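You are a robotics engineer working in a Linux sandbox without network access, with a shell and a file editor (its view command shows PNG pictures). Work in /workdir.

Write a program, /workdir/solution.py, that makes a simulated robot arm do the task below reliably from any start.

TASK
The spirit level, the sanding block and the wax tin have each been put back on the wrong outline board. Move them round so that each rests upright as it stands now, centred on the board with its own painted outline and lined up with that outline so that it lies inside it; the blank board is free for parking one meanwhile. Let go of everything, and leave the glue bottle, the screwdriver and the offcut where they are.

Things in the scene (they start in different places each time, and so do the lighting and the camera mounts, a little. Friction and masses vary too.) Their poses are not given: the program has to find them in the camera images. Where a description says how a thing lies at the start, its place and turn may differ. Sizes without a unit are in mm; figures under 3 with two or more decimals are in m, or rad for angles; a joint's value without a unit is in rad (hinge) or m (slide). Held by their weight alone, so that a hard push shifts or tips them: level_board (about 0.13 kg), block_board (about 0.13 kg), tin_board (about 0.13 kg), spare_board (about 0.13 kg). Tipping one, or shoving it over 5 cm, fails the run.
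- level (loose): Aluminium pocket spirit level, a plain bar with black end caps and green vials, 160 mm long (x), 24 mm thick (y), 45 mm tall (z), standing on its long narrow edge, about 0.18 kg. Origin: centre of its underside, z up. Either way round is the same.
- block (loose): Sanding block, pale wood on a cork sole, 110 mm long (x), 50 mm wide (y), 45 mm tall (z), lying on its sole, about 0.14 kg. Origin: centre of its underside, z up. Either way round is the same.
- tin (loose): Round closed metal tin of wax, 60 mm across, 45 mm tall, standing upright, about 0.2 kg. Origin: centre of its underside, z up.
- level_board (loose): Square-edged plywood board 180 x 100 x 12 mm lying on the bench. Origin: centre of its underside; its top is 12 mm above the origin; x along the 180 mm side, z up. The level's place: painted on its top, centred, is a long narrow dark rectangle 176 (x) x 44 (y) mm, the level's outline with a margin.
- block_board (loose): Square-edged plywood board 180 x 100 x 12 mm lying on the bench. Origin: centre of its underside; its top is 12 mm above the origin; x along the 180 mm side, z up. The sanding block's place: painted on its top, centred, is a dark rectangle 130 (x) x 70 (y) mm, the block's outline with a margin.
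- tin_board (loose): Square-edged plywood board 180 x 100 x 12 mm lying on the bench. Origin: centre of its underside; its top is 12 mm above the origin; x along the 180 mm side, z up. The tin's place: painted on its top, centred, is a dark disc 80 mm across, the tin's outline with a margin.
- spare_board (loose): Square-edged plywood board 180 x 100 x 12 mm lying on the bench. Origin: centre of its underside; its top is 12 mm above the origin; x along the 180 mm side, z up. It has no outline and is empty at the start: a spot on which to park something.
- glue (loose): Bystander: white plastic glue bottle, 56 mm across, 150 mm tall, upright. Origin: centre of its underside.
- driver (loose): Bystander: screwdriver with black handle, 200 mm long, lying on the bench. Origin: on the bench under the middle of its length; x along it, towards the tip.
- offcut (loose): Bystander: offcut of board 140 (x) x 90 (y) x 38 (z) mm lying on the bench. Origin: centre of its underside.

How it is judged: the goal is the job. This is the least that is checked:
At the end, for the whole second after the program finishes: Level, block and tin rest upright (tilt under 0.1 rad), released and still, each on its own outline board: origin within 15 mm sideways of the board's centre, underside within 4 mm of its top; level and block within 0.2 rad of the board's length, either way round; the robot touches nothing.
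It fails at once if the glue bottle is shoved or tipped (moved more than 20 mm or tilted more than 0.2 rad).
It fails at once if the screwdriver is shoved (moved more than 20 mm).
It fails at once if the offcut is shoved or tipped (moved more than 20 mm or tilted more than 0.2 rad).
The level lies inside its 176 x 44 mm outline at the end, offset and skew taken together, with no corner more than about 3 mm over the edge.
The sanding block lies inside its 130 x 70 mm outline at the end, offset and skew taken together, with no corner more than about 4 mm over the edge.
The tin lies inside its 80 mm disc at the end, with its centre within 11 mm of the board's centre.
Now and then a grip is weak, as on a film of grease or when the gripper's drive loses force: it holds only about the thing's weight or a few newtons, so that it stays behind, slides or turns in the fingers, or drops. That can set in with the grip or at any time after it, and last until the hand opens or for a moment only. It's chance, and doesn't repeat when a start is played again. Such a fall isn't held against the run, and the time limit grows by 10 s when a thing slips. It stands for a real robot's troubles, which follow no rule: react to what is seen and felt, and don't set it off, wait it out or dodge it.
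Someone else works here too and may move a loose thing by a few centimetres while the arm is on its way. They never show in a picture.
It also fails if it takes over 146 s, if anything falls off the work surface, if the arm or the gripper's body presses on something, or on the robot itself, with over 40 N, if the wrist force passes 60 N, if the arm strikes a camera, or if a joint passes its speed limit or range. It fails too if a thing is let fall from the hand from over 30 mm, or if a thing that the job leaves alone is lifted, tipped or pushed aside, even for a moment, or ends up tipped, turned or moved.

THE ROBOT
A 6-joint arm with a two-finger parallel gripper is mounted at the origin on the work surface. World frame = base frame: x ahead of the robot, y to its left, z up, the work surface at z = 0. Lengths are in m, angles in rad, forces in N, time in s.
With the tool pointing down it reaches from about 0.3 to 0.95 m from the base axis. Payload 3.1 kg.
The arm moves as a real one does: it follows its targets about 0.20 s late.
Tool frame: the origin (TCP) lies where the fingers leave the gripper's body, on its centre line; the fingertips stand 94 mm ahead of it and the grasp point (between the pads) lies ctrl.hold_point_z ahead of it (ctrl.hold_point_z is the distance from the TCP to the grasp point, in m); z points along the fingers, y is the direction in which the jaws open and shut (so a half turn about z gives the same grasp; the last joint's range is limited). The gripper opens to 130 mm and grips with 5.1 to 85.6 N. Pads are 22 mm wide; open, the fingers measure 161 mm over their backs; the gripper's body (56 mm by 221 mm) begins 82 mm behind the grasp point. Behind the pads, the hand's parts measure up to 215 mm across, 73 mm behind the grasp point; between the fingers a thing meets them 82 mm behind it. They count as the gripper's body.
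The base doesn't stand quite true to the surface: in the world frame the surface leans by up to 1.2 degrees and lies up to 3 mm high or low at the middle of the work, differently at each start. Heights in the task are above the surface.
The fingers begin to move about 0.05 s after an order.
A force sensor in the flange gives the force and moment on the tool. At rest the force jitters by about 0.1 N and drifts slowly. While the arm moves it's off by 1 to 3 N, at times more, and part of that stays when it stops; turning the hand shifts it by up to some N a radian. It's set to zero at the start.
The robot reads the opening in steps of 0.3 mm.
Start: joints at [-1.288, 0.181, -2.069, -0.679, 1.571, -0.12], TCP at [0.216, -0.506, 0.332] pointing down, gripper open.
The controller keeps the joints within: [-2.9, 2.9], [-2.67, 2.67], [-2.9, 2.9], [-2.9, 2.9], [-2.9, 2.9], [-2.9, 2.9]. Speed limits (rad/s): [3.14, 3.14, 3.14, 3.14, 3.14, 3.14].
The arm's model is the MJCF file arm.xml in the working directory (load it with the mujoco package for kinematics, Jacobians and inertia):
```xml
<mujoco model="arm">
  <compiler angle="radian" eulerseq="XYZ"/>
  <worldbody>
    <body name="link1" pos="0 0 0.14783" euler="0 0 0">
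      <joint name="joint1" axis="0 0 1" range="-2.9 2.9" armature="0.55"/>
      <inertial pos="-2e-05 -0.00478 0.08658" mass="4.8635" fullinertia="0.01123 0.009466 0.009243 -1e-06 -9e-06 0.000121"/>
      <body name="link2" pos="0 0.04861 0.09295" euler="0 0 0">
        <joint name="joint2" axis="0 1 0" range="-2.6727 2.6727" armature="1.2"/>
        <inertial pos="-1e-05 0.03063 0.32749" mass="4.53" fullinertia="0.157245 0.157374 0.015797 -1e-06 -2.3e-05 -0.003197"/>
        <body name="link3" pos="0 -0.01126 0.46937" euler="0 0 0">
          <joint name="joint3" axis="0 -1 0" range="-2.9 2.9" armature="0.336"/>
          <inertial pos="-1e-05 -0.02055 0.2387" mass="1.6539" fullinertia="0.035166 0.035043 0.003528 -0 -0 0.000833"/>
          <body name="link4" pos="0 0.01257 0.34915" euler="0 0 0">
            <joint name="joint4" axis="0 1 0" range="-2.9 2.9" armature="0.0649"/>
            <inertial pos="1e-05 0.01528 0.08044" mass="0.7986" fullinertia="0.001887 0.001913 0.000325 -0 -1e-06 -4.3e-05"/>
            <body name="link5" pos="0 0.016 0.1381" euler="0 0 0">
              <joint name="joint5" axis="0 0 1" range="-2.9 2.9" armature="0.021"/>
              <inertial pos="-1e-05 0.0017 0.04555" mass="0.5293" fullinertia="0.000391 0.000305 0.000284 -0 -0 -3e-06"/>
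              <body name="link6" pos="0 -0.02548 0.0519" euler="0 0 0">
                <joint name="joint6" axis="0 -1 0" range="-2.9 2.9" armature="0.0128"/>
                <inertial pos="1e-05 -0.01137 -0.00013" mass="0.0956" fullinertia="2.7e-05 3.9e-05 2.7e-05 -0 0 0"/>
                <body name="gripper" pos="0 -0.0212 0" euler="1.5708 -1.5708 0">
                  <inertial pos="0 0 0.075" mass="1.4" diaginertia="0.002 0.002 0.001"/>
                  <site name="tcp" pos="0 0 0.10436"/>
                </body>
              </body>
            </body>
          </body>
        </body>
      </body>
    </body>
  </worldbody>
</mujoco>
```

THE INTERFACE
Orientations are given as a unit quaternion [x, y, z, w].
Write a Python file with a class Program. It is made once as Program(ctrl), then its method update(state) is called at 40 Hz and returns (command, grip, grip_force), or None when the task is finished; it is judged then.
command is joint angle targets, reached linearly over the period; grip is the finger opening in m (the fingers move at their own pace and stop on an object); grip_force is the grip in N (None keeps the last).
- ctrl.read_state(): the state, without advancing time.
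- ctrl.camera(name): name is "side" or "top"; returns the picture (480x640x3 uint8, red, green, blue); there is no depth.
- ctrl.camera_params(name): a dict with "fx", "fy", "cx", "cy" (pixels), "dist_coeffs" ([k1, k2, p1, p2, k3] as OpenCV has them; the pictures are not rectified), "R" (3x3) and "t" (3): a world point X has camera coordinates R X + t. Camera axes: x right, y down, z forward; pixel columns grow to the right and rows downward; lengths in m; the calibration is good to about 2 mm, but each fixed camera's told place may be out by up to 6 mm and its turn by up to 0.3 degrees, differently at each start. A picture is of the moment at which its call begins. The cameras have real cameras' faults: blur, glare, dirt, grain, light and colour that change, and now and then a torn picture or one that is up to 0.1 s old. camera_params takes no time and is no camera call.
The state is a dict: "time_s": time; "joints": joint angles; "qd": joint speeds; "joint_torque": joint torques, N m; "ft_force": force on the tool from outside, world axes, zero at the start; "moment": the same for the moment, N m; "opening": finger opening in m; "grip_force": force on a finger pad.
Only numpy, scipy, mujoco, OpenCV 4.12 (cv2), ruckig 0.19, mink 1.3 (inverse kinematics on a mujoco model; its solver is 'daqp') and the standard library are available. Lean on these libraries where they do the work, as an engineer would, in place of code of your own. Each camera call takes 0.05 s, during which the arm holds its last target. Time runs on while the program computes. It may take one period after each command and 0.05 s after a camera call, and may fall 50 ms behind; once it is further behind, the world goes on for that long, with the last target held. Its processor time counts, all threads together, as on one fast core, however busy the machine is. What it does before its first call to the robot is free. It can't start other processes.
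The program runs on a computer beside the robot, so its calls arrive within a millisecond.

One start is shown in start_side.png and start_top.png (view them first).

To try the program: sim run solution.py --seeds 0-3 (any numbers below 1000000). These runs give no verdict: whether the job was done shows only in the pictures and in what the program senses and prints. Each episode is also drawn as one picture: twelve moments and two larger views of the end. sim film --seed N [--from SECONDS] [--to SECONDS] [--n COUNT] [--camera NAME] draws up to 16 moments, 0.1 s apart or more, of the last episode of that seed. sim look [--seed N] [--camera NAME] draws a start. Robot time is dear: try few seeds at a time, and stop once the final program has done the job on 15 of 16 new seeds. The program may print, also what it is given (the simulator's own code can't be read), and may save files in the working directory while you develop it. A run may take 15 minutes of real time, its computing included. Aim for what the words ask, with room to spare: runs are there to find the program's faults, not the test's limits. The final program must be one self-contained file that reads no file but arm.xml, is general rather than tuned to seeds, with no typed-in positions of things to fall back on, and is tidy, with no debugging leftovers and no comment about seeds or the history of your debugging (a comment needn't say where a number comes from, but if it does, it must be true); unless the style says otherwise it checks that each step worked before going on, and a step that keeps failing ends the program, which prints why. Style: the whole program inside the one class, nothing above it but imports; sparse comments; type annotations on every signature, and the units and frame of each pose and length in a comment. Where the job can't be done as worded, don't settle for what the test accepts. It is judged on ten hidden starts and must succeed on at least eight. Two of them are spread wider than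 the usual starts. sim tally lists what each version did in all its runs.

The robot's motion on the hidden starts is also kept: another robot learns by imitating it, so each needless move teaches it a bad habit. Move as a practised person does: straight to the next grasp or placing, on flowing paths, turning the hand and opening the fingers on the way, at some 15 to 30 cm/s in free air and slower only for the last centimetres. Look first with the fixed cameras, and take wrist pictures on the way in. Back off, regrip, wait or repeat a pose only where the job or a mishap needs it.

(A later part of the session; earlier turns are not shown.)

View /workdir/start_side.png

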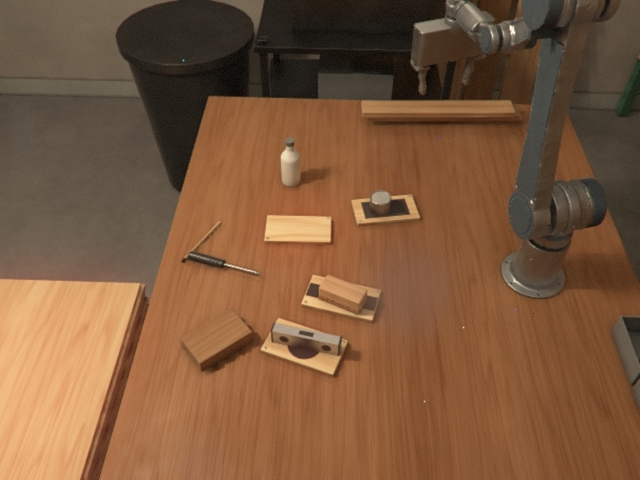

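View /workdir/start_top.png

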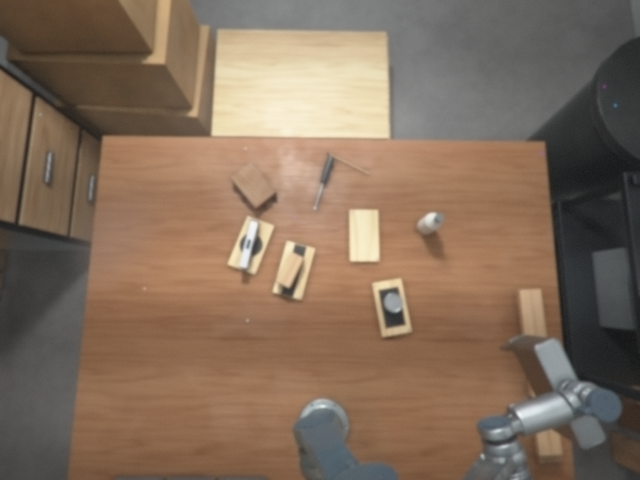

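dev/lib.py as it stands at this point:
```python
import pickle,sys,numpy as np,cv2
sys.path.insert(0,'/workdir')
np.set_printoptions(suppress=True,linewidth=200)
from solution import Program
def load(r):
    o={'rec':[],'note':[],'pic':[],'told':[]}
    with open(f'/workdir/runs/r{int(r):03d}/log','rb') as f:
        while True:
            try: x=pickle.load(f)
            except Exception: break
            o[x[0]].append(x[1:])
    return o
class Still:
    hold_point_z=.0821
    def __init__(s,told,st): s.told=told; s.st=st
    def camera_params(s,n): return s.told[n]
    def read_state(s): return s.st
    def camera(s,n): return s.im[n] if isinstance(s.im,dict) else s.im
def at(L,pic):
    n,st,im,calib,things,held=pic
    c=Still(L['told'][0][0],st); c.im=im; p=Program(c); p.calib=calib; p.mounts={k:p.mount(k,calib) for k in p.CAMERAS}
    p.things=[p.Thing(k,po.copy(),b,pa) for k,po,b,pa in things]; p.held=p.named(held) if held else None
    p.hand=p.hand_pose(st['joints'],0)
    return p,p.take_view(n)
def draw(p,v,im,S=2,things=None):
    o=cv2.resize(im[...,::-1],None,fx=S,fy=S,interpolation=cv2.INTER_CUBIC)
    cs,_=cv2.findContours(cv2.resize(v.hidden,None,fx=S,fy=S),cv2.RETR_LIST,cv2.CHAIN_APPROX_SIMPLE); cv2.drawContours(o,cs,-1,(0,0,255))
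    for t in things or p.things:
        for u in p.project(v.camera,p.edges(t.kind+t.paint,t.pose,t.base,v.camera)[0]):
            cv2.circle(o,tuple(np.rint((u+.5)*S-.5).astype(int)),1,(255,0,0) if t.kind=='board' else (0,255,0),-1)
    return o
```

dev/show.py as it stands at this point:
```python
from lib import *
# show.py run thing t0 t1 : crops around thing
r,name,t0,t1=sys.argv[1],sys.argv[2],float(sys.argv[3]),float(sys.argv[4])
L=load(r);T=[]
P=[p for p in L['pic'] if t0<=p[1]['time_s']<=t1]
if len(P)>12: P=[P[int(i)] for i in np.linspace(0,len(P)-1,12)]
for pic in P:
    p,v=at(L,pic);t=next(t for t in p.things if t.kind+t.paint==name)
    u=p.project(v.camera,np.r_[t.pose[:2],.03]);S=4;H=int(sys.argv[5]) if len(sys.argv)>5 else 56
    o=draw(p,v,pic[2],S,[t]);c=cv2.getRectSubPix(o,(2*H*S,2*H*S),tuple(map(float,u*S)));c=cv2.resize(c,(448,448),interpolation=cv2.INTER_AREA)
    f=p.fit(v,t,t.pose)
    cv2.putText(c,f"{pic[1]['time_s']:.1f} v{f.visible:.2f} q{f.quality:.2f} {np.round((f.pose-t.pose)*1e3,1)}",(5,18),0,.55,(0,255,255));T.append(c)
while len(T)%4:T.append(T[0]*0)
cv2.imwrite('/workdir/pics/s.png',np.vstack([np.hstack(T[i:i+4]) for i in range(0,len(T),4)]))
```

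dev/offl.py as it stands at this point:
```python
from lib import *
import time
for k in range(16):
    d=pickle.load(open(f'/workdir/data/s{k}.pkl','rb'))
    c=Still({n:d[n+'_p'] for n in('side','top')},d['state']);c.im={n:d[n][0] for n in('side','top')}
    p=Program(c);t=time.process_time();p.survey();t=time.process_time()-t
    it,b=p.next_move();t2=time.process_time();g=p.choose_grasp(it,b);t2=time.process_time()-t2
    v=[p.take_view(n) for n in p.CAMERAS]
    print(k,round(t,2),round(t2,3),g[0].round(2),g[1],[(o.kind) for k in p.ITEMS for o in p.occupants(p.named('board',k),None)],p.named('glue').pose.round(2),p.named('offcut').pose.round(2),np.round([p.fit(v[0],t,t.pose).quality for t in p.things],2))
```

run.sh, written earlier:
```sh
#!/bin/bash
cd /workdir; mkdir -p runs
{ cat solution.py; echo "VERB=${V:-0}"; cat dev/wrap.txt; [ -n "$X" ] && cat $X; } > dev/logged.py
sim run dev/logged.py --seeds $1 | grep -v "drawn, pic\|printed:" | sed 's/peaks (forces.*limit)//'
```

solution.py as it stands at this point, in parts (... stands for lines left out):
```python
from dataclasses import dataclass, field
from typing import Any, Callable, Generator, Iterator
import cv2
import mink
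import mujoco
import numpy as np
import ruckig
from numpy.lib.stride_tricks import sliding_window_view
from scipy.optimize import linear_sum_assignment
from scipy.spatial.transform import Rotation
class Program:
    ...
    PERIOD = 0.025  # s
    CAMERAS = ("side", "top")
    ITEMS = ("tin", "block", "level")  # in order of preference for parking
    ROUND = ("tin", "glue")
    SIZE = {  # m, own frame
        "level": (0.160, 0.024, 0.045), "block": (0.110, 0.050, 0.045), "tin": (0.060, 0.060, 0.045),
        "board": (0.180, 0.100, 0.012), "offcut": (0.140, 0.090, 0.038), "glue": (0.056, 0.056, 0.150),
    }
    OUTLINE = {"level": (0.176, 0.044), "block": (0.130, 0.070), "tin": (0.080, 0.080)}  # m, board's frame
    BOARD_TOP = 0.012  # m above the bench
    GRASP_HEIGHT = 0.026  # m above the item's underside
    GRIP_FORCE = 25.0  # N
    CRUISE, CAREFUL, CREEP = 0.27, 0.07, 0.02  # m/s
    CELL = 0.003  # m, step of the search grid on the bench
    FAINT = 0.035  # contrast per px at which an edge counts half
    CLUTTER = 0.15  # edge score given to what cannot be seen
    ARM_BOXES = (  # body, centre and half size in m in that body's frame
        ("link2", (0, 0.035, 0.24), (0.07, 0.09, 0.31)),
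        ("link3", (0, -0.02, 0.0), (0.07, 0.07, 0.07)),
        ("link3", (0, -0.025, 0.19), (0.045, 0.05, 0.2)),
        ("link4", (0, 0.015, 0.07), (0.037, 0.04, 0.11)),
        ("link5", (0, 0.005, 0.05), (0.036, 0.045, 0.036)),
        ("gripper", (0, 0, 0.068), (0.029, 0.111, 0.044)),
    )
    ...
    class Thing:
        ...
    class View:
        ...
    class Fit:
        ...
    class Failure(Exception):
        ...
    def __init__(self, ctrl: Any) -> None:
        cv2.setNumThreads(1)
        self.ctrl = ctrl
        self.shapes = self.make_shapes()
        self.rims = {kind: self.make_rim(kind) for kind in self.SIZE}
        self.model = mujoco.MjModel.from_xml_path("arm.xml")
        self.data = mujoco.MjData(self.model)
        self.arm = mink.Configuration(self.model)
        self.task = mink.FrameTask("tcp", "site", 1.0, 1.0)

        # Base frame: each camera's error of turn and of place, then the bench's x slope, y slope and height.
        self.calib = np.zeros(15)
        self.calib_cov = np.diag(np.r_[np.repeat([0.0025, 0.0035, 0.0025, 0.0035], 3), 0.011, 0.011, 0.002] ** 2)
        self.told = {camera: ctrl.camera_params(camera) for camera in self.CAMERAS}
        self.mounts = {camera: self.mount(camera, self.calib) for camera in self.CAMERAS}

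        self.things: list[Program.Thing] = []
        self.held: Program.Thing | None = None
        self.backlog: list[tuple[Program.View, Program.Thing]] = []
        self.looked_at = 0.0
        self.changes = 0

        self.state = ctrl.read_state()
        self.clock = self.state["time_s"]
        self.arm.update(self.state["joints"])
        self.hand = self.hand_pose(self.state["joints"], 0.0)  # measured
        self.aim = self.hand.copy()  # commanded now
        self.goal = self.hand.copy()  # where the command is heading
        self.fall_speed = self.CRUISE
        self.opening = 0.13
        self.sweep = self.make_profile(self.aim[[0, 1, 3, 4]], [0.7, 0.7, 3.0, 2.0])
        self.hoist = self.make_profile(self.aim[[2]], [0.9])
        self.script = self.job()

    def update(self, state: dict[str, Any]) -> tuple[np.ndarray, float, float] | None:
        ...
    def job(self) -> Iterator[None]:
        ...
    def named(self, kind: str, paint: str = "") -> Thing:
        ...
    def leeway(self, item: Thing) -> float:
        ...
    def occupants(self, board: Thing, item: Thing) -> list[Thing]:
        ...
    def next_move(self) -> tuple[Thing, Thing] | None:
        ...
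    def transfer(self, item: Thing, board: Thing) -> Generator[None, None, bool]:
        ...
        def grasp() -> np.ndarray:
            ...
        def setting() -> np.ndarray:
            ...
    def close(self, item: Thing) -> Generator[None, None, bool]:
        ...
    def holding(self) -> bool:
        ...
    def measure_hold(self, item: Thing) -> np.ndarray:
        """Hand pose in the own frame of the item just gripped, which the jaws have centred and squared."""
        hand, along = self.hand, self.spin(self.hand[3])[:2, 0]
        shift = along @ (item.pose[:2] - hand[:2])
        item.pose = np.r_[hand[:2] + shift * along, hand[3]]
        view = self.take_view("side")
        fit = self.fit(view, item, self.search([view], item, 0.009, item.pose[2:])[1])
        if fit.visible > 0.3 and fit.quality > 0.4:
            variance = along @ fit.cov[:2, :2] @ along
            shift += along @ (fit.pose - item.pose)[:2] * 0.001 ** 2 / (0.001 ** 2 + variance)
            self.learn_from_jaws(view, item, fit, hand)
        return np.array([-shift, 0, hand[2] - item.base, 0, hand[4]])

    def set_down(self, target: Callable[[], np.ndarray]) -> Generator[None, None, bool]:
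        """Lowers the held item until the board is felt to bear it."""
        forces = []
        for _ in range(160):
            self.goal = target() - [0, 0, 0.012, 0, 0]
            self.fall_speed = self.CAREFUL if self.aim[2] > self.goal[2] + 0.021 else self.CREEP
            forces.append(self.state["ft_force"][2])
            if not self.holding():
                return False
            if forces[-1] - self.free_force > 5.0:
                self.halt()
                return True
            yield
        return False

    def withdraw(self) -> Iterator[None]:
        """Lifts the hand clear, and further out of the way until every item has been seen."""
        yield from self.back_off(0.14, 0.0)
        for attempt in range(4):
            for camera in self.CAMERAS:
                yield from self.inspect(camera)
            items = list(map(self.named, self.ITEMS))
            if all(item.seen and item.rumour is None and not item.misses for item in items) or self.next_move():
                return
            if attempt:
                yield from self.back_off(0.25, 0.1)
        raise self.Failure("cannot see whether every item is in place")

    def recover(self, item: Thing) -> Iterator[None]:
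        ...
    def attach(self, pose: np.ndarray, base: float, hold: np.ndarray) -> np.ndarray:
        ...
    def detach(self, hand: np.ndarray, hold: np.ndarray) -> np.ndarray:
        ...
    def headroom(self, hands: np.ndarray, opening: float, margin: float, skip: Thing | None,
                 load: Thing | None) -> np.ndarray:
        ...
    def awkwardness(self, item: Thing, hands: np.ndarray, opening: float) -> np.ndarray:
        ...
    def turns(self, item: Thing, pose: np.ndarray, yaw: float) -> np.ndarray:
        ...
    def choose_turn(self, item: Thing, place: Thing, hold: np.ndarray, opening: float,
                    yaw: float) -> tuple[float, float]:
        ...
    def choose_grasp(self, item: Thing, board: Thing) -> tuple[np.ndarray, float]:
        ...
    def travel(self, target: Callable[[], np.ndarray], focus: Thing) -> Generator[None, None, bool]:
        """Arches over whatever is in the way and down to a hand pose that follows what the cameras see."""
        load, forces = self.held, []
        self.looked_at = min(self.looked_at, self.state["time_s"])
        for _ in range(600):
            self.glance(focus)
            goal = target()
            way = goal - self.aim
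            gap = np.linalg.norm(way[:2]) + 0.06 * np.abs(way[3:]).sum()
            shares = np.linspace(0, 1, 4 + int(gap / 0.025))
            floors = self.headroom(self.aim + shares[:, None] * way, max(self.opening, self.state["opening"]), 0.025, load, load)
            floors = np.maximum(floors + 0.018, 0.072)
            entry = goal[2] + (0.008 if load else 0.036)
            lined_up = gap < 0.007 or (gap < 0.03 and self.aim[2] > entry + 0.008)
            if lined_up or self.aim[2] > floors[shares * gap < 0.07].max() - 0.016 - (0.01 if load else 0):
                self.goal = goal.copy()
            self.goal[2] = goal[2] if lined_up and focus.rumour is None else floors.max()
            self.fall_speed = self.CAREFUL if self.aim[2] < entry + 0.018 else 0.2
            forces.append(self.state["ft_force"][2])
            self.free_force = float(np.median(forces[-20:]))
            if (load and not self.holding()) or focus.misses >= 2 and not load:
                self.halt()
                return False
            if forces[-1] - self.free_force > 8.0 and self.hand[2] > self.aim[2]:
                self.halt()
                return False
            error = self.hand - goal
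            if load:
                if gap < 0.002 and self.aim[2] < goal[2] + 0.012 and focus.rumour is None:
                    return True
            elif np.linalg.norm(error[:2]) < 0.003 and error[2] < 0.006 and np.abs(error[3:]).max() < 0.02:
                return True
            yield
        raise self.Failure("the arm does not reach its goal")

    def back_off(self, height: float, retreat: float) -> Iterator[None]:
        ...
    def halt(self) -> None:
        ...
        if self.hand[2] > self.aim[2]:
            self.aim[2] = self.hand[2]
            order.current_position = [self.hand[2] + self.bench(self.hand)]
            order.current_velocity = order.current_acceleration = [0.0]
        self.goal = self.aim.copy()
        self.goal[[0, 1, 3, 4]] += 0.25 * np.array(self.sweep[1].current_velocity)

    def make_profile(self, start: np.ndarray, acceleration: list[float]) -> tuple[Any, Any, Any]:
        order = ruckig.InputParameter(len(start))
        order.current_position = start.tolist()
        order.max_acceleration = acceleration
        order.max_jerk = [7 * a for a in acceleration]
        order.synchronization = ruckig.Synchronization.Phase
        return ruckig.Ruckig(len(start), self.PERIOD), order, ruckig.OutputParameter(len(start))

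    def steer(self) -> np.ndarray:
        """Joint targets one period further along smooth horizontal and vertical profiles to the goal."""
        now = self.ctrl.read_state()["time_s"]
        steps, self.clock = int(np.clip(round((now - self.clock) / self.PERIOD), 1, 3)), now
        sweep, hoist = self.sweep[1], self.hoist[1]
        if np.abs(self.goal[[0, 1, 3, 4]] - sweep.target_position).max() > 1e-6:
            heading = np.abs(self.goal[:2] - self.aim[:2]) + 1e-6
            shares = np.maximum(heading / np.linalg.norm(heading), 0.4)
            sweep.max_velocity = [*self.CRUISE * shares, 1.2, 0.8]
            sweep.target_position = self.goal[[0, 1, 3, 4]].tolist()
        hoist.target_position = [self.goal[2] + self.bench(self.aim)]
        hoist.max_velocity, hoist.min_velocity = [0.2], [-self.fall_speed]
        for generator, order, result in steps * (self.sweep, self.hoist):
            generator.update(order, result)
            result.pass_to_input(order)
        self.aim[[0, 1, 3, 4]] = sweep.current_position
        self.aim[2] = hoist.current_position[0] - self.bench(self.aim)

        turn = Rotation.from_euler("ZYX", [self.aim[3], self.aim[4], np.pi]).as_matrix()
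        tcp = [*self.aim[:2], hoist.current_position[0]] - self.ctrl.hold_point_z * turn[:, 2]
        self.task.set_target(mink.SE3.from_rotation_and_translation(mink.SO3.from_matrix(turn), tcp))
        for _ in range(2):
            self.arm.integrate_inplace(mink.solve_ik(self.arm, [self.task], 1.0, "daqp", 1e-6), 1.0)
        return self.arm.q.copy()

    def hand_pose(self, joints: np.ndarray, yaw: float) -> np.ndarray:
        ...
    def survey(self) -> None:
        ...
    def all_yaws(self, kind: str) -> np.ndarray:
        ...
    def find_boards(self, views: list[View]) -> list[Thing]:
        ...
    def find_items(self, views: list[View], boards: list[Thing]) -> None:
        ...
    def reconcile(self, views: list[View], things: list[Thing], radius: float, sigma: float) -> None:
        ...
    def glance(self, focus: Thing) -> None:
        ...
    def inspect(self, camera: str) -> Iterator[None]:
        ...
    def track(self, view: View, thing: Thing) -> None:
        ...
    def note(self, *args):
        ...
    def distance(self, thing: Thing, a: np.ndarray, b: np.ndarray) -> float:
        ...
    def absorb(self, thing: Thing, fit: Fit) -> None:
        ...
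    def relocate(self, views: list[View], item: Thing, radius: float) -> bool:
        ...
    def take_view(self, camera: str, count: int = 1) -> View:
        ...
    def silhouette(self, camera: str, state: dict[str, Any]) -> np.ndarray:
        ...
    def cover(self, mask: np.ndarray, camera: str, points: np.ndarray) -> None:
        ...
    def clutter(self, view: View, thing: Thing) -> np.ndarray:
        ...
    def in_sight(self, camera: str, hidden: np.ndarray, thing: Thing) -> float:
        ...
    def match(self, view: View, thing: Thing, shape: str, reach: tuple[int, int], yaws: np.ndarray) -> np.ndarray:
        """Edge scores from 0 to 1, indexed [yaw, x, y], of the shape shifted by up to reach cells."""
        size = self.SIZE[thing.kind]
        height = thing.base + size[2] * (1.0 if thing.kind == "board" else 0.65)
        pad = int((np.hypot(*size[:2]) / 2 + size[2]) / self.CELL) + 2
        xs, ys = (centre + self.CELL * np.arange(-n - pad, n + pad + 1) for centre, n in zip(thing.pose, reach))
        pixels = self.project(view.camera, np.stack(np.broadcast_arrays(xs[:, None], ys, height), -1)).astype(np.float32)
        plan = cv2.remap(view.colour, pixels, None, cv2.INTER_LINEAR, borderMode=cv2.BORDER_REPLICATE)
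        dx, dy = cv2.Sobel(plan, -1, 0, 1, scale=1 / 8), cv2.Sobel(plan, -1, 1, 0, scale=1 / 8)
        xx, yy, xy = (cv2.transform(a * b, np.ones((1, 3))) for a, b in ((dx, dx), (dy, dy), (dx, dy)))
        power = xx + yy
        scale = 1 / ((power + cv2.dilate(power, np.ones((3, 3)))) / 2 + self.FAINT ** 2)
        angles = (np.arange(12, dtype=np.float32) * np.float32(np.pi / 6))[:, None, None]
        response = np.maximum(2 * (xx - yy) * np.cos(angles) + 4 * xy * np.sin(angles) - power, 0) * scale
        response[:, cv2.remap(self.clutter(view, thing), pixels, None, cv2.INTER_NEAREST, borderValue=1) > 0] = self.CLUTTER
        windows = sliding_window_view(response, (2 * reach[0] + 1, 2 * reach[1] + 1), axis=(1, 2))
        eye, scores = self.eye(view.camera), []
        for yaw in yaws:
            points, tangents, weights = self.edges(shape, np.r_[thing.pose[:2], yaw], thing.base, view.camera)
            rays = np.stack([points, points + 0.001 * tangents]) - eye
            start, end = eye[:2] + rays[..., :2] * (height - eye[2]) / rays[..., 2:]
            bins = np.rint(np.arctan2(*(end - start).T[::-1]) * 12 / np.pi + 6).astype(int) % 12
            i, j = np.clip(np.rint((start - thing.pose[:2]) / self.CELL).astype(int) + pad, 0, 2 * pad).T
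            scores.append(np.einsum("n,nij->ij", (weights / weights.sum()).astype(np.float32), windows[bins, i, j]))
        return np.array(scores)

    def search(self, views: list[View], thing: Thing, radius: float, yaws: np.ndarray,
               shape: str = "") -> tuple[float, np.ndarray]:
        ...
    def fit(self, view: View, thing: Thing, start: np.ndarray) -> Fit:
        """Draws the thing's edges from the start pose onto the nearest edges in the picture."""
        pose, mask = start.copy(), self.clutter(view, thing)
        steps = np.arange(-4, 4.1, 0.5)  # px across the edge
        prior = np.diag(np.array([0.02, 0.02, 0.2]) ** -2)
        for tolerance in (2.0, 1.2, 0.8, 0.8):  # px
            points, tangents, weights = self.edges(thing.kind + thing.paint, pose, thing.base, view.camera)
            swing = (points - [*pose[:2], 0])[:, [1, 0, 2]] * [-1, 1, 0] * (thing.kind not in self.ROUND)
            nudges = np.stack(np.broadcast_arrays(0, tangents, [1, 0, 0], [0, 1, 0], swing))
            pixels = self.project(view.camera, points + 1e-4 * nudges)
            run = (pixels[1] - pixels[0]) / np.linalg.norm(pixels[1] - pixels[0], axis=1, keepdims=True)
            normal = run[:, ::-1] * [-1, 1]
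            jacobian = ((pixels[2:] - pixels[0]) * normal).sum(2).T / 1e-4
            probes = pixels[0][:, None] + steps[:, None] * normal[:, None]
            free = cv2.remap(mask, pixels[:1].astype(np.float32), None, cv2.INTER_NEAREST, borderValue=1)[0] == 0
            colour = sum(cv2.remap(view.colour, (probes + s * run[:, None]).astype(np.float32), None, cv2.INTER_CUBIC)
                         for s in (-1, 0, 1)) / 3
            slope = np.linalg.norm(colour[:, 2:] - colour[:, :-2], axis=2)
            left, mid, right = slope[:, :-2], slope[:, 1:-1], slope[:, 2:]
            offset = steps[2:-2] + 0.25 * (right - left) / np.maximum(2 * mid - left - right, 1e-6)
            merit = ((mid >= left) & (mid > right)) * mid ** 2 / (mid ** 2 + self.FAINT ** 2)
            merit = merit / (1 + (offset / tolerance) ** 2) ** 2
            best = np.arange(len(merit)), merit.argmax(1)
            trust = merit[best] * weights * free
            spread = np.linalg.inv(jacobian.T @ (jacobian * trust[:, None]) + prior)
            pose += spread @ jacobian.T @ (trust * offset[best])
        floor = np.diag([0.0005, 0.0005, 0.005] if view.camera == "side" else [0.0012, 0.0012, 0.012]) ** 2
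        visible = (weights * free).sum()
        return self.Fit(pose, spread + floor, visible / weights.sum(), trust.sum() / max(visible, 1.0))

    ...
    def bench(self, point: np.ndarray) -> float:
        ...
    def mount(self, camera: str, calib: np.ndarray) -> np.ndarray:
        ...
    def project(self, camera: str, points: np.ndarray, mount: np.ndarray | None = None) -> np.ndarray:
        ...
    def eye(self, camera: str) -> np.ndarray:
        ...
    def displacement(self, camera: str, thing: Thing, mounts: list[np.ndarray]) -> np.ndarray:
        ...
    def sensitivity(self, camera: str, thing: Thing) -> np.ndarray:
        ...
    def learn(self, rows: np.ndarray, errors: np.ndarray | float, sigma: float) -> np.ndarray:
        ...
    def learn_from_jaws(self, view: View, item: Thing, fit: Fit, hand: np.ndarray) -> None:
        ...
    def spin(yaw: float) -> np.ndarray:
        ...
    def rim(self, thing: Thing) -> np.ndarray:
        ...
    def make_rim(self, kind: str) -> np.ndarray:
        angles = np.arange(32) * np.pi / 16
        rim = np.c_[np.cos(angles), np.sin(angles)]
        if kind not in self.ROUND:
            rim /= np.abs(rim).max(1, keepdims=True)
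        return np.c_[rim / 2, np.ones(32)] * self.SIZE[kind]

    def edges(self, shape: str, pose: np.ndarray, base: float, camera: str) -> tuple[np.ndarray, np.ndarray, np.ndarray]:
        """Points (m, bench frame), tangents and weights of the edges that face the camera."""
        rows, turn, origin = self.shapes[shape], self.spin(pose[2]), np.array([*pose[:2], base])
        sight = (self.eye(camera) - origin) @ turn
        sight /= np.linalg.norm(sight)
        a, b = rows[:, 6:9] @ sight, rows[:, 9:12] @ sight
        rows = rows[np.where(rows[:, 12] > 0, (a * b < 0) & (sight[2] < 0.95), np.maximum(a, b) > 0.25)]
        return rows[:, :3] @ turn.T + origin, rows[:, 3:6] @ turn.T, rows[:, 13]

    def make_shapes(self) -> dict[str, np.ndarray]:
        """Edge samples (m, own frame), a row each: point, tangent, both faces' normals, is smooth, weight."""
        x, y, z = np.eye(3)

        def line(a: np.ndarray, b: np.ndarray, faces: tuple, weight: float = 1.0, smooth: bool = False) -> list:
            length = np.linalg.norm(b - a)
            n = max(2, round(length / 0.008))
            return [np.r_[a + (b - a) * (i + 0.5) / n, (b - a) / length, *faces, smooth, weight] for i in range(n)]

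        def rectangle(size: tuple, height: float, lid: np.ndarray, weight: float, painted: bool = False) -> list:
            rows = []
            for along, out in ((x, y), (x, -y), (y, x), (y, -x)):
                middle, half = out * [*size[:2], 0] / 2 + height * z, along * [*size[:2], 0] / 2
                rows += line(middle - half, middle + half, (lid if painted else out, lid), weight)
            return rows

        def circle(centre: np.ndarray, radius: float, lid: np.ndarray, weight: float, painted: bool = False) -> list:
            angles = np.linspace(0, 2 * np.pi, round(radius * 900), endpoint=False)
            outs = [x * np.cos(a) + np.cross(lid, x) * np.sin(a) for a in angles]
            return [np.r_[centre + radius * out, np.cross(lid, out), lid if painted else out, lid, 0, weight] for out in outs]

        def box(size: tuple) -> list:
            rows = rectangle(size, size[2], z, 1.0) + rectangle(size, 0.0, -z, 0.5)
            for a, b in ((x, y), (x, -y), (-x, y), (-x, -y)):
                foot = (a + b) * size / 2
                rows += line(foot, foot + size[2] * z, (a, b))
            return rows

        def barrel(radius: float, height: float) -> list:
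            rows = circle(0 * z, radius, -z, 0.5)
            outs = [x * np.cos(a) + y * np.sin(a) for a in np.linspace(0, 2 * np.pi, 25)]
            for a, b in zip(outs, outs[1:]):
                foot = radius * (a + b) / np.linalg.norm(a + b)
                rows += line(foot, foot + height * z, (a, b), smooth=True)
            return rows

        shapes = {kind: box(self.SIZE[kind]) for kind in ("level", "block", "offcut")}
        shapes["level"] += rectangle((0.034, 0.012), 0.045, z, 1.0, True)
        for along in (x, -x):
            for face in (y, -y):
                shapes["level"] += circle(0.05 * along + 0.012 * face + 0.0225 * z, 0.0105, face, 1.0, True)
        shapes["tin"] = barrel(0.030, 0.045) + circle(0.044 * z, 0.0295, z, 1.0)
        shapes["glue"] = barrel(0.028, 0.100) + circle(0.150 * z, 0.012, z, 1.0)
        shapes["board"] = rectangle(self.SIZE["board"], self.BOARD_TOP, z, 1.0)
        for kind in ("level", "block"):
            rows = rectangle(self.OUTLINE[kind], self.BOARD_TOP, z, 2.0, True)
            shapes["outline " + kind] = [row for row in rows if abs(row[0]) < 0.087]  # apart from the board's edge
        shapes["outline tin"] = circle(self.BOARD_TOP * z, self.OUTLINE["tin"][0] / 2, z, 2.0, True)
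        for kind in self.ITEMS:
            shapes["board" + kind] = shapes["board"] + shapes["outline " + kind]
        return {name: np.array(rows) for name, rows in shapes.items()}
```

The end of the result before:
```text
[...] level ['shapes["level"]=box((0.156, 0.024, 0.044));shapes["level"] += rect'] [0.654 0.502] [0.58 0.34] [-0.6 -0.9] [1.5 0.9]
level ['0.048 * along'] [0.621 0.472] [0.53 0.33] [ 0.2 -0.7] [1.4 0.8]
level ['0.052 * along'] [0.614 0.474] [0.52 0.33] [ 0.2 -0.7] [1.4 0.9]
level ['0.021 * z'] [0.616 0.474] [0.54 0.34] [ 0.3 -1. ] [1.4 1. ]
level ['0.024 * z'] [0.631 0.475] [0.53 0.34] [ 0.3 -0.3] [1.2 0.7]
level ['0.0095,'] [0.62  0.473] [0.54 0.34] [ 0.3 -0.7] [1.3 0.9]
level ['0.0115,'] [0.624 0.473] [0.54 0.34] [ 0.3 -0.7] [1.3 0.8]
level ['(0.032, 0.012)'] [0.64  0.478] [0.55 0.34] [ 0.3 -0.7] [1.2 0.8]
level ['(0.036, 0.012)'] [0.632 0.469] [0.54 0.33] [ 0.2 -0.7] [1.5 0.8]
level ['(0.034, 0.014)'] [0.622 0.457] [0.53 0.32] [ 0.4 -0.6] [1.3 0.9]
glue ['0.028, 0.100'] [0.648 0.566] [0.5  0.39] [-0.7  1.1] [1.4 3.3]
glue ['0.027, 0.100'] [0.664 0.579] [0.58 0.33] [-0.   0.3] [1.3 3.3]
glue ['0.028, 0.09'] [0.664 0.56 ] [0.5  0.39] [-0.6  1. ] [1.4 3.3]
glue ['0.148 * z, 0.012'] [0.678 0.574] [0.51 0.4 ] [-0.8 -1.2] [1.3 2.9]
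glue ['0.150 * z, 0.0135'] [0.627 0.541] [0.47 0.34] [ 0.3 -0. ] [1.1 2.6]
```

```bash
cd /workdir; cat > dev/notes.py <<'E'
from lib import *
L=load(sys.argv[1]);a,b=map(float,sys.argv[3:5])
for t,cam,name,pose,h,th in L['note']:
    if name in sys.argv[2].split(',') and a<=t<=b: print(f"{t:.1f} {cam:4s} {name:10s}",(pose*1e3).round(1),((h['pose']-pose)*1e3).round(1),f"v{h['visible']:.2f} q{h['quality']:.2f}",*([((th['pose']-pose)*1e3).round(1),f"v{th['visible']:.2f} q{th['quality']:.2f}"] if th['quality']!=h['quality'] else []))
E
python dev/notes.py 0 boardlevel,level 13 23; python dev/show.py 0 boardlevel 15 23 45
```

View /workdir/pics/s.png

```text
13.1 side level      [408.1 260.3  31.1] [-0.1  0.   0.5] v1.00 q0.67
13.1 side boardlevel [ 586.    83.  -242.4] [-0.1 -0.3  0.3] v1.00 q0.83
13.6 side level      [408.  260.3  31.3] [-0.1 -0.   0.2] v1.00 q0.67
13.6 side boardlevel [ 586.    82.9 -242.3] [-0.1 -0.1  0.4] v1.00 q0.83
14.0 side level      [408.  260.3  31.4] [-0.  -0.   0.1] v1.00 q0.69
14.0 side boardlevel [ 586.    82.8 -242.1] [-0.  -0.1 -0.6] v1.00 q0.83
14.4 side level      [408.  260.3  31.4] [-0.  -0.  -0.6] v1.00 q0.66
14.4 side boardlevel [ 585.9   83.  -242.3] [ 0.  -0.1 -1.2] v1.00 q0.81
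14.8 side level      [407.9 260.5  31.2] [-0.4 -0.2 -3.2] v0.67 q0.62
14.8 side boardlevel [ 585.9   82.9 -242.8] [ 0.1 -0.1  0.2] v1.00 q0.84
15.3 side level      [407.8 260.4  30.2] [-0.5 -0.5 -3.6] v0.50 q0.70
15.3 side boardlevel [ 585.9   82.9 -242.7] [ 0.7 -0.2  1. ] v1.00 q0.85
16.3 side boardlevel [ 586.2   83.3 -242.3] [ 0.4 -0.1 -0.3] v1.00 q0.85
16.7 side boardlevel [ 586.3   83.3 -242.4] [-0.6  0.1 -0. ] v0.98 q0.83
17.1 side boardlevel [ 586.1   83.3 -242.5] [ 0.5  0.2 -6.4] v0.45 q0.80
17.5 side boardlevel [ 586.2   83.3 -243.2] [-0.3 -0.1 -1.8] v0.40 q0.71
20.0 top  level      [ 587.9   83.5 -243.2] [ 4.7 -3.2 -4.3] v0.53 q0.63
20.0 top  boardlevel [ 586.1   83.2 -243.5] [ -0.5  -0.  -13.3] v0.23 q0.71
20.7 side level      [ 591.7   80.9 -243.1] [ 1.3  0.9 -5.8] v1.00 q0.69
20.7 side boardlevel [ 586.1   83.4 -243.5] [-0.2 -0.  -2. ] v0.51 q0.81
21.1 side level      [ 592.8   81.8 -246.9] [ 0.3  0.2 -1.2] v1.00 q0.69
21.1 side boardlevel [ 586.1   83.4 -244.2] [-0.1 -0.  -1.5] v0.51 q0.80
22.3 side level      [ 593.    81.9 -247.5] [ 0.2  0.1 -0.6] v1.00 q0.70
22.3 side boardlevel [ 586.    83.4 -244.7] [-0.1 -0.  -0.6] v0.51 q0.80
22.7 side level      [ 593.1   82.  -247.7] [ 0.1  0.  -1.5] v1.00 q0.66
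22.7 side boardlevel [ 586.    83.4 -244.9] [ 0.1  0.1 -1.5] v0.54 q0.83
```

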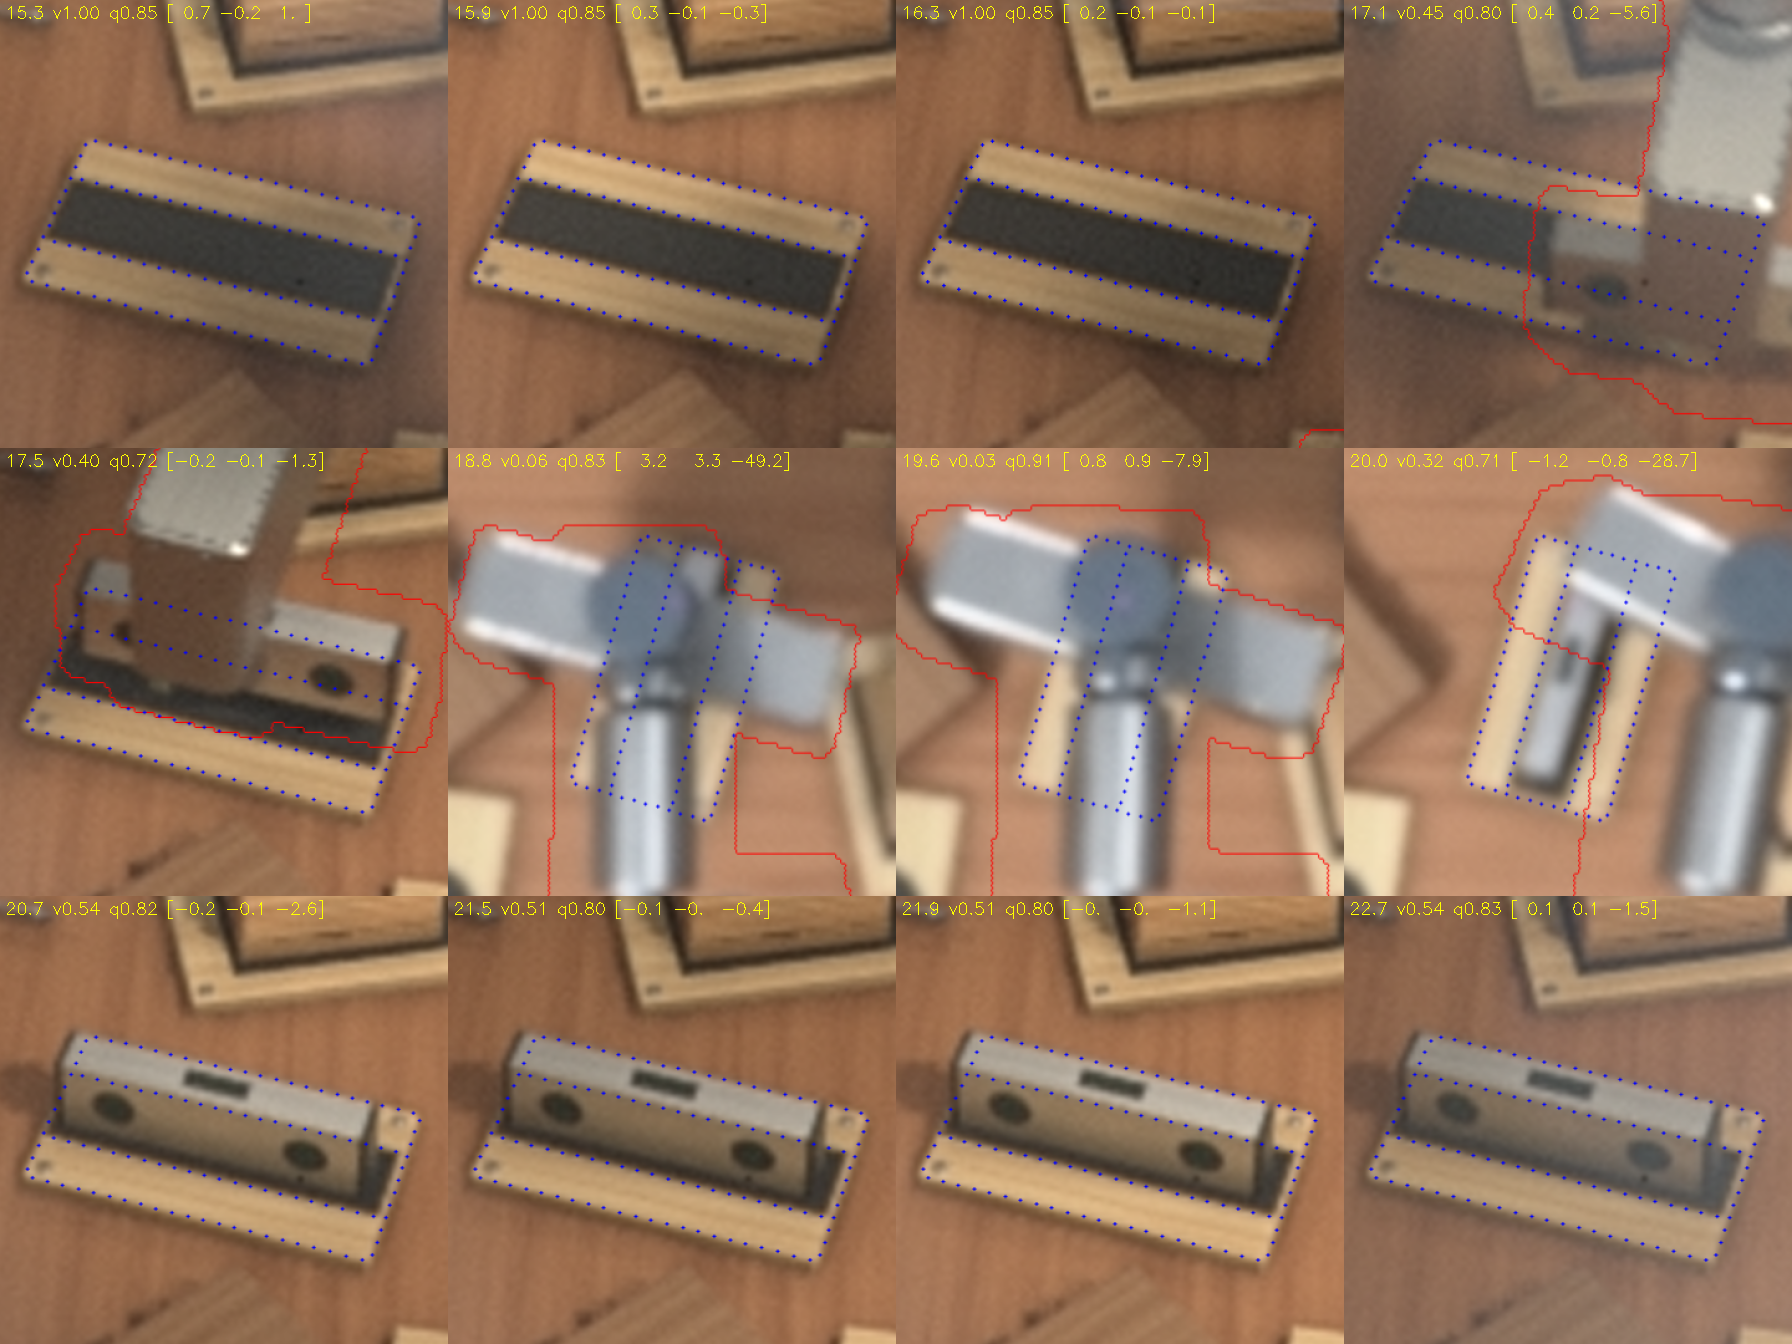

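```bash
cd /workdir; cat > dev/ed.py <<'E'
def edit(pairs,f='/workdir/solution.py'):
    s=open(f).read()
    for a,b in pairs:
        assert s.count(a)==1,(s.count(a),a)
        s=s.replace(a,b)
    open(f,'w').write(s)
def between(a,b,new,f='/workdir/solution.py'):
    s=open(f).read(); assert s.count(a)==1,a
    i=s.index(a); j=s.index(b,i); open(f,'w').write(s[:i]+new+s[j:])
E
cat > /tmp/e1.py <<'E'
import sys; sys.path.insert(0,'/workdir/dev')
from ed import *
edit([
("CRUISE, CAREFUL, CREEP = 0.27, 0.07, 0.02  # m/s","CRUISE, RISE, CAREFUL, CREEP = 0.27, 0.2, 0.07, 0.014  # m/s"),
("        self.fall_speed = self.CRUISE\n","        self.slow_zones: list[tuple[float, float]] = []  # below a height (m, bench frame), a speed down (m/s)\n        self.free_force = 0.0  # N, upward force read when nothing is touched\n"),
("[0.7, 0.7, 3.0, 2.0])","[0.7, 0.7, 3.0, 2.0], 0.14)"),
("self.aim[[2]], [0.9])","self.aim[[2]], [0.9], 0.02)"),
("acceleration: list[float]) ->","acceleration: list[float], ramp: float) ->"),
("[7 * a for a in acceleration]","[a / ramp for a in acceleration]"),
("""        hoist.max_velocity, hoist.min_velocity = [0.2], [-self.fall_speed]
        for generator, order, result in steps * (self.sweep, self.hoist):
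""","""        for generator, order, result in steps * (self.sweep, self.hoist):
            height = hoist.current_position[0] - self.bench(self.aim)
            limits = [np.sqrt(speed ** 2 + 0.7 * max(height - top, 0)) for top, speed in self.slow_zones]
            hoist.max_velocity, hoist.min_velocity = [self.RISE], [-min([self.RISE, *limits])]
"""),
("            self.fall_speed = self.CAREFUL if self.aim[2] < entry + 0.018 else 0.2\n",
 "            self.slow_zones = [(entry + 0.004, self.CAREFUL), (goal[2] + 0.005, self.CREEP)][:2 if load else 1]\n"),
("        self.looked_at = min(self.looked_at, self.state[\"time_s\"])\n",""),
("""        shift = along @ (item.pose[:2] - hand[:2])
        item.pose = np.r_[hand[:2] + shift * along, hand[3]]
""","""        item.pose = np.r_[hand[:2] + along * (along @ (item.pose[:2] - hand[:2])), hand[3]]
"""),
("""            shift += along @ (fit.pose - item.pose)[:2] * 0.001 ** 2 / (0.001 ** 2 + variance)
            self.learn_from_jaws(view, item, fit, hand)
        return np.array([-shift, 0,""","""            item.pose[:2] += along * (along @ (fit.pose - item.pose)[:2]) / (1 + variance / 0.001 ** 2)
            self.learn_from_jaws(view, item, fit, hand)
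        return np.array([along @ (hand[:2] - item.pose[:2]), 0,"""),
("circle(0.044 * z, 0.0295, z, 1.0)","circle(0.045 * z, 0.030, z, 1.0)"),
("barrel(0.028, 0.100) + circle(0.150 * z","barrel(0.0275, 0.095) + circle(0.149 * z"),
("""for kind in ("level", "block", "offcut")}
        shapes["level"] += rectangle((0.034""","""for kind in ("block", "offcut")}
        shapes["level"] = box((0.153, 0.024, 0.045))  # the bright part, between the end caps
        shapes["level"] += rectangle((0.033"""),
# polarity
("""        for tolerance in (2.0, 1.2, 0.8, 0.8):  # px
            points, tangents, weights = self.edges""","""        for tolerance in (3.5, 2.0, 1.2, 1.2):  # px
            points, tangents, weights, pale = self.edges"""),
("""            slope = np.linalg.norm(colour[:, 2:] - colour[:, :-2], axis=2)
""","""            change = colour[:, 2:] - colour[:, :-2]
            slope = np.linalg.norm(change, axis=2)
"""),
("""            merit = merit / (1""","""            merit *= pale[:, None] * (change[:, 1:-1] @ [0.7, -0.5, 1.0]) <= 0
            merit = merit / (1"""),
("points, tangents, weights = self.edges(shape","points, tangents, weights, _ = self.edges(shape"),
("""-> tuple[np.ndarray, np.ndarray, np.ndarray]:
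        \"\"\"Points (m, bench frame), tangents and weights of the edges that face the camera.\"\"\"""","""-> tuple[np.ndarray, ...]:
        \"\"\"Points (m, bench frame), tangents, weights and pale sides of the edges that face the camera.\"\"\""""),
("rows[:, 3:6] @ turn.T, rows[:, 13]","rows[:, 3:6] @ turn.T, rows[:, 13], rows[:, 14]"),
("""        \"\"\"Edge samples (m, own frame), a row each: point, tangent, both faces' normals, is smooth, weight.\"\"\"""",
"""        \"\"\"Edge samples (m, own frame), a row each: point, tangent, both faces' normals, whether the surface
        is smooth there, weight, and the pale side seen from above (1 left of the tangent, -1 right, 0 either).\"\"\""""),
("*faces, smooth, weight]","*faces, smooth, weight, 0]"),
("lid, 0, weight] for","lid, 0, weight, 0] for"),
("((x, y), (x, -y), (y, x), (y, -x)):","((-x, y), (x, -y), (y, x), (-y, -x)):"),
("""        shapes["board"] = rectangle(self.SIZE["board"], self.BOARD_TOP, z, 1.0)
""","""        shapes["board"] = rectangle(self.SIZE["board"], self.BOARD_TOP, z, 1.0)
        for row in shapes["board"]:
            row[14] = 1
"""),
("""        for kind in self.ITEMS:
            shapes["board" + kind]""","""        for kind in self.ITEMS:
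            for row in shapes["outline " + kind]:
                row[14] = -1
            shapes["board" + kind]"""),
])
between("        forces = []\n        for _ in range(160):","    def withdraw",'''        for _ in range(160):
            goal = target()
            self.goal = goal - [0, 0, 0.012, 0, 0]
            if not self.holding():
                return False
            # An early touch may be a jolt, or one end of an item that has turned in the fingers.
            if self.state["ft_force"][2] - self.free_force > (2.5 if self.hand[2] < goal[2] + 0.005 else 8.0):
                self.halt()
                return True
            yield
        return False

''')
E
python /tmp/e1.py; sed -i 's/\[0\]:$/[0]:/' dev/lib.py; python dev/offl.py | cut -d']' -f5; V=1 dev/run.sh 12-17
```

```text
 [0.59 0.66 0.77 0.96 0.84 0.77 0.79 0.87 0.68
 [0.72 0.71 0.86 0.93 0.74 0.8  0.78 0.76 0.63
 [0.69 0.77 0.72 0.91 0.73 0.57 0.64 0.83 0.54
 [0.62 0.79 0.75 0.95 0.84 0.69 0.84 0.73 0.71
 [0.69 0.54 0.8  0.92 0.83 0.89 0.87 0.76 0.7 
 [0.64 0.7  0.86 0.65 0.75 0.68 0.6  0.92 0.7 
 [0.69 0.78 0.78 0.96 0.91 0.79 0.83 0.81 0.53
 [0.68 0.73 0.84 0.93 0.91 0.89 0.8  0.78 0.66
 [0.72 0.74 0.82 0.9  0.87 0.81 0.81 0.78 0.51
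 [0.41 0.77 0.77 0.9  0.71 0.77 0.5  0.69 0.62
 [0.65 0.77 0.83 0.9  0.86 0.88 0.83 0.75 0.56
 [0.69 0.75 0.79 0.92 0.94 0.85 0.79 0.8  0.62
 [0.67 0.82 0.76 0.93 0.77 0.85 0.76 0.81 0.6 
 [0.72 0.74 0.69 0.91 0.92 0.9  0.88 0.77 0.71
 [0.6  0.67 0.8  0.95 0.9  0.84 0.87 0.71 0.57
 [0.56 0.76 0.73 0.95 0.9  0.76 0.84 0.69 0.57
seed 12: stopped at 30.08 s: the program stopped with an error, or used up its computing time (30.08 s, 0.93 s of it while the program computed)
  : {'wrist_N': 40.2, 'joint_speed': 0.52}
    Traceback (most recent call last):
      File "/workdir/dev/logged.py", line 921, in update
        for p in s.w.pics: pickle.dump(('pic',*p,s.calib.copy(),[(t.kind,t.pose.copy(),t.base,t.paint) for t in s.things],s.held.kind if s.held else ''),s.f)
                           ~~~~~~~~~~~^^^^^^^^^^^^^^^^^^^^^^^^^^^^^^^^^^^^^^^^^^^^^^^^^^^^^^^^^^^^^^^^^^^^^^^^^^^^^^^^^^^^^^^^^^^^^^^^^^^^^^^^^^^^^^^^^^^^^^^
    OSError: [Errno 27] File too large
    runs/r005
      0.0 tin->spare
      6.3 jaws tin side err 3.4 vis 0.31 q 0.42
      8.8 block->block
    The block has moved.
        at 8.9, hand [ 5.560e-01  1.720e-01  4.100e-02 -1.166e+00  1.000e-03]
    The level has moved.
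        at 9.4, hand [ 5.58e-01  1.70e-01  8.10e-02 -1.15e+00  1.00e-03]
      10.5 jaws tin side err -1.3 vis 1.00 q 0.38
    The block has moved.
        at 10.5, hand [ 0.604 -0.036  0.084 -0.16  -0.003]
    Could not reach round the block.
      11.2 recover block at [ 0.618 -0.045  0.064]
      11.9 found [ 0.621 -0.045  0.081] 0.012
      11.9 block->block
    The level has moved.
        at 12.5, hand [ 0.622 -0.046  0.107  0.079 -0.001]
    Could not reach round the block.
      12.9 recover block at [ 0.621 -0.045  0.078]
      13.6 found [ 0.626 -0.094  0.088] 0.012
      13.6 block->block
      15.1 jaws block side err 6.6 vis 0.64 q 0.72
      18.6 level->level
      19.9 jaws block side err 0.8 vis 1.00 q 0.75
    The level has moved.
        at 21.6, hand [ 0.441 -0.161  0.088  0.12  -0.002]
    The level has moved.
        at 22.2, hand [ 0.45  -0.252  0.08   0.263  0.001]
      23.4 jaws level side err -3.9 vis 0.50 q 0.66
      25.6 tin->tin
      28.9 jaws level top err 1.9 vis 1.00 q 0.69
seed 13: ran (30.43 s, 0.73 s of it while the program computed)
  : {'wrist_N': 6.67, 'joint_speed': 0.31}
    runs/r007
      0.0 tin->spare
      7.6 block->block
      8.5 jaws tin side err 1.0 vis 0.84 q 0.72
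      12.1 jaws block side err 2.6 vis 0.58 q 0.80
      14.6 level->level
      17.5 jaws level side err -0.1 vis 0.54 q 0.84
      20.4 jaws block side err 1.4 vis 1.00 q 0.70
      21.1 tin->tin
      24.1 jaws level side err -1.7 vis 1.00 q 0.74
      28.6 jaws tin side err -0.5 vis 0.84 q 0.65
    Done: each item is seen inside its own outline.
       tin (0.3,2.3,0.000) room 7.7 | block (-2.1,0.6,0.012) room 7.6 | level (0.7,-1.9,0.005) room 7.2
seed 14: ran (31.63 s, 0.76 s of it while the program computed)
  : {'wrist_N': 7.93, 'joint_speed': 0.28}
    runs/r004
      0.0 tin->spare
      7.3 block->block
      8.2 jaws tin side err 0.9 vis 0.84 q 0.73
      10.9 jaws block side err 4.4 vis 0.60 q 0.67
      13.3 level->level
      14.6 jaws block side err 0.1 vis 0.69 q 0.76
      16.3 jaws level side err -1.4 vis 0.61 q 0.83
      16.46 grip 11.3 level h 0.039
    The level slipped from the fingers.
      16.9 recover level at [ 0.406  0.251 -0.113]
      18.2 found [ 0.397  0.252 -0.133] 0.012
      18.2 level->level
      19.8 jaws level side err -0.8 vis 0.64 q 0.85
      22.1 tin->tin
      23.8 jaws level top err 0.1 vis 1.00 q 0.78
      29.8 jaws tin side err -0.7 vis 0.91 q 0.64
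    Done: each item is seen inside its own outline.
       tin (2.2,0.9,0.000) room 7.6 | block (2.1,0.1,-0.007) room 7.7 | level (0.3,-0.7,-0.001) room 7.6
seed 15: ran (31.68 s, 0.86 s of it while the program computed)
  : {'wrist_N': 6.68, 'joint_speed': 0.38}
    runs/r006
      0.0 tin->spare
      10.8 block->block
      11.7 jaws tin side err -0.6 vis 0.91 q 0.72
      14.6 jaws block side err 4.3 vis 0.42 q 0.74
      16.9 level->level
      18.7 jaws block top err 0.9 vis 0.89 q 0.45
      20.5 jaws level side err -1.3 vis 0.39 q 0.62
      23.0 tin->tin
      24.7 jaws level top err -0.3 vis 1.00 q 0.82
      26.81 grip 13.1 tin h 0.039
      26.93 grip 25.0 tin h 0.043
      29.8 jaws tin side err 0.3 vis 0.91 q 0.53
    Done: each item is seen inside its own outline.
       tin (1.2,-2.9,0.000) room 6.9 | block (1.9,0.7,-0.013) room 7.8 | level (-1.7,-0.1,-0.005) room 6.2
seed 16: ran (25.93 s, 0.86 s of it while the program computed)
  : {'wrist_N': 37.56, 'joint_speed': 0.49}
    runs/r008
      0.0 tin->spare
    The glue has moved.
        at 2.1, hand [ 0.291 -0.405  0.126 -1.173  0.005]
      7.0 block->block
      8.4 jaws tin side err -0.7 vis 1.00 q 0.38
    Could not reach round the block.
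      9.0 recover block at [ 0.601  0.007 -0.103]
      9.6 found [ 0.602 -0.004 -0.112] 0.0
      9.6 block->block
    Could not reach round the block.
      10.5 recover block at [ 0.602 -0.004 -0.114]
      11.1 found [ 0.603 -0.004 -0.127] 0.0
      11.1 block->block
    Could not reach round the block.
      12.0 recover block at [ 0.603 -0.004 -0.124]
      12.6 found [ 0.604 -0.056 -0.048] 0.0
      12.6 block->block
      14.3 jaws block side err 9.0 vis 0.62 q 0.55
    The block slipped from the fingers.
      20.1 recover block at [ 0.363 -0.271  0.244]
      21.0 found [ 0.367 -0.237  0.211] 0.012
      21.0 block->block
    Could not reach round the block.
      22.1 recover block at [ 0.367 -0.237  0.221]
      22.8 found [ 0.37  -0.245  0.071] 0.012
      22.8 block->block
    Could not reach round the block.
      23.9 recover block at [ 0.37  -0.244  0.077]
      24.5 found [ 0.37  -0.26   0.278] 0.0
    Giving up: the block is still not in place after six moves
       tin (45.3,-181.9,0.000) room -177.5 | block (8.9,9.8,0.034) room -1000.0 | level (-42.8,401.0,0.163) room -403.9
seed 17: ran (29.45 s, 0.88 s of it while the program computed)
  : {'wrist_N': 8.6, 'joint_speed': 0.39}
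    runs/r009
      0.0 tin->spare
      4.3 jaws tin side err 5.7 vis 0.36 q 0.55
      6.8 block->block
      8.6 jaws tin top err -3.9 vis 1.00 q 0.54
      10.4 jaws block side err 6.2 vis 0.54 q 0.72
      12.8 level->level
      15.4 jaws block side err -0.9 vis 0.94 q 0.84
      16.7 jaws level side err -1.0 vis 0.55 q 0.84
      20.9 tin->tin
      24.80 grip 15.0 tin h 0.046
      24.88 grip 25.0 tin h 0.054
      27.6 jaws tin side err -2.7 vis 0.79 q 0.66
      27.7 jaws level side err -4.3 vis 0.68 q 0.77
    Done: each item is seen inside its own outline.
       tin (-1.6,-1.6,0.000) room 7.7 | block (-0.9,-2.5,-0.022) room 6.2 | level (2.5,-2.7,-0.008) room 5.4
6 run
```

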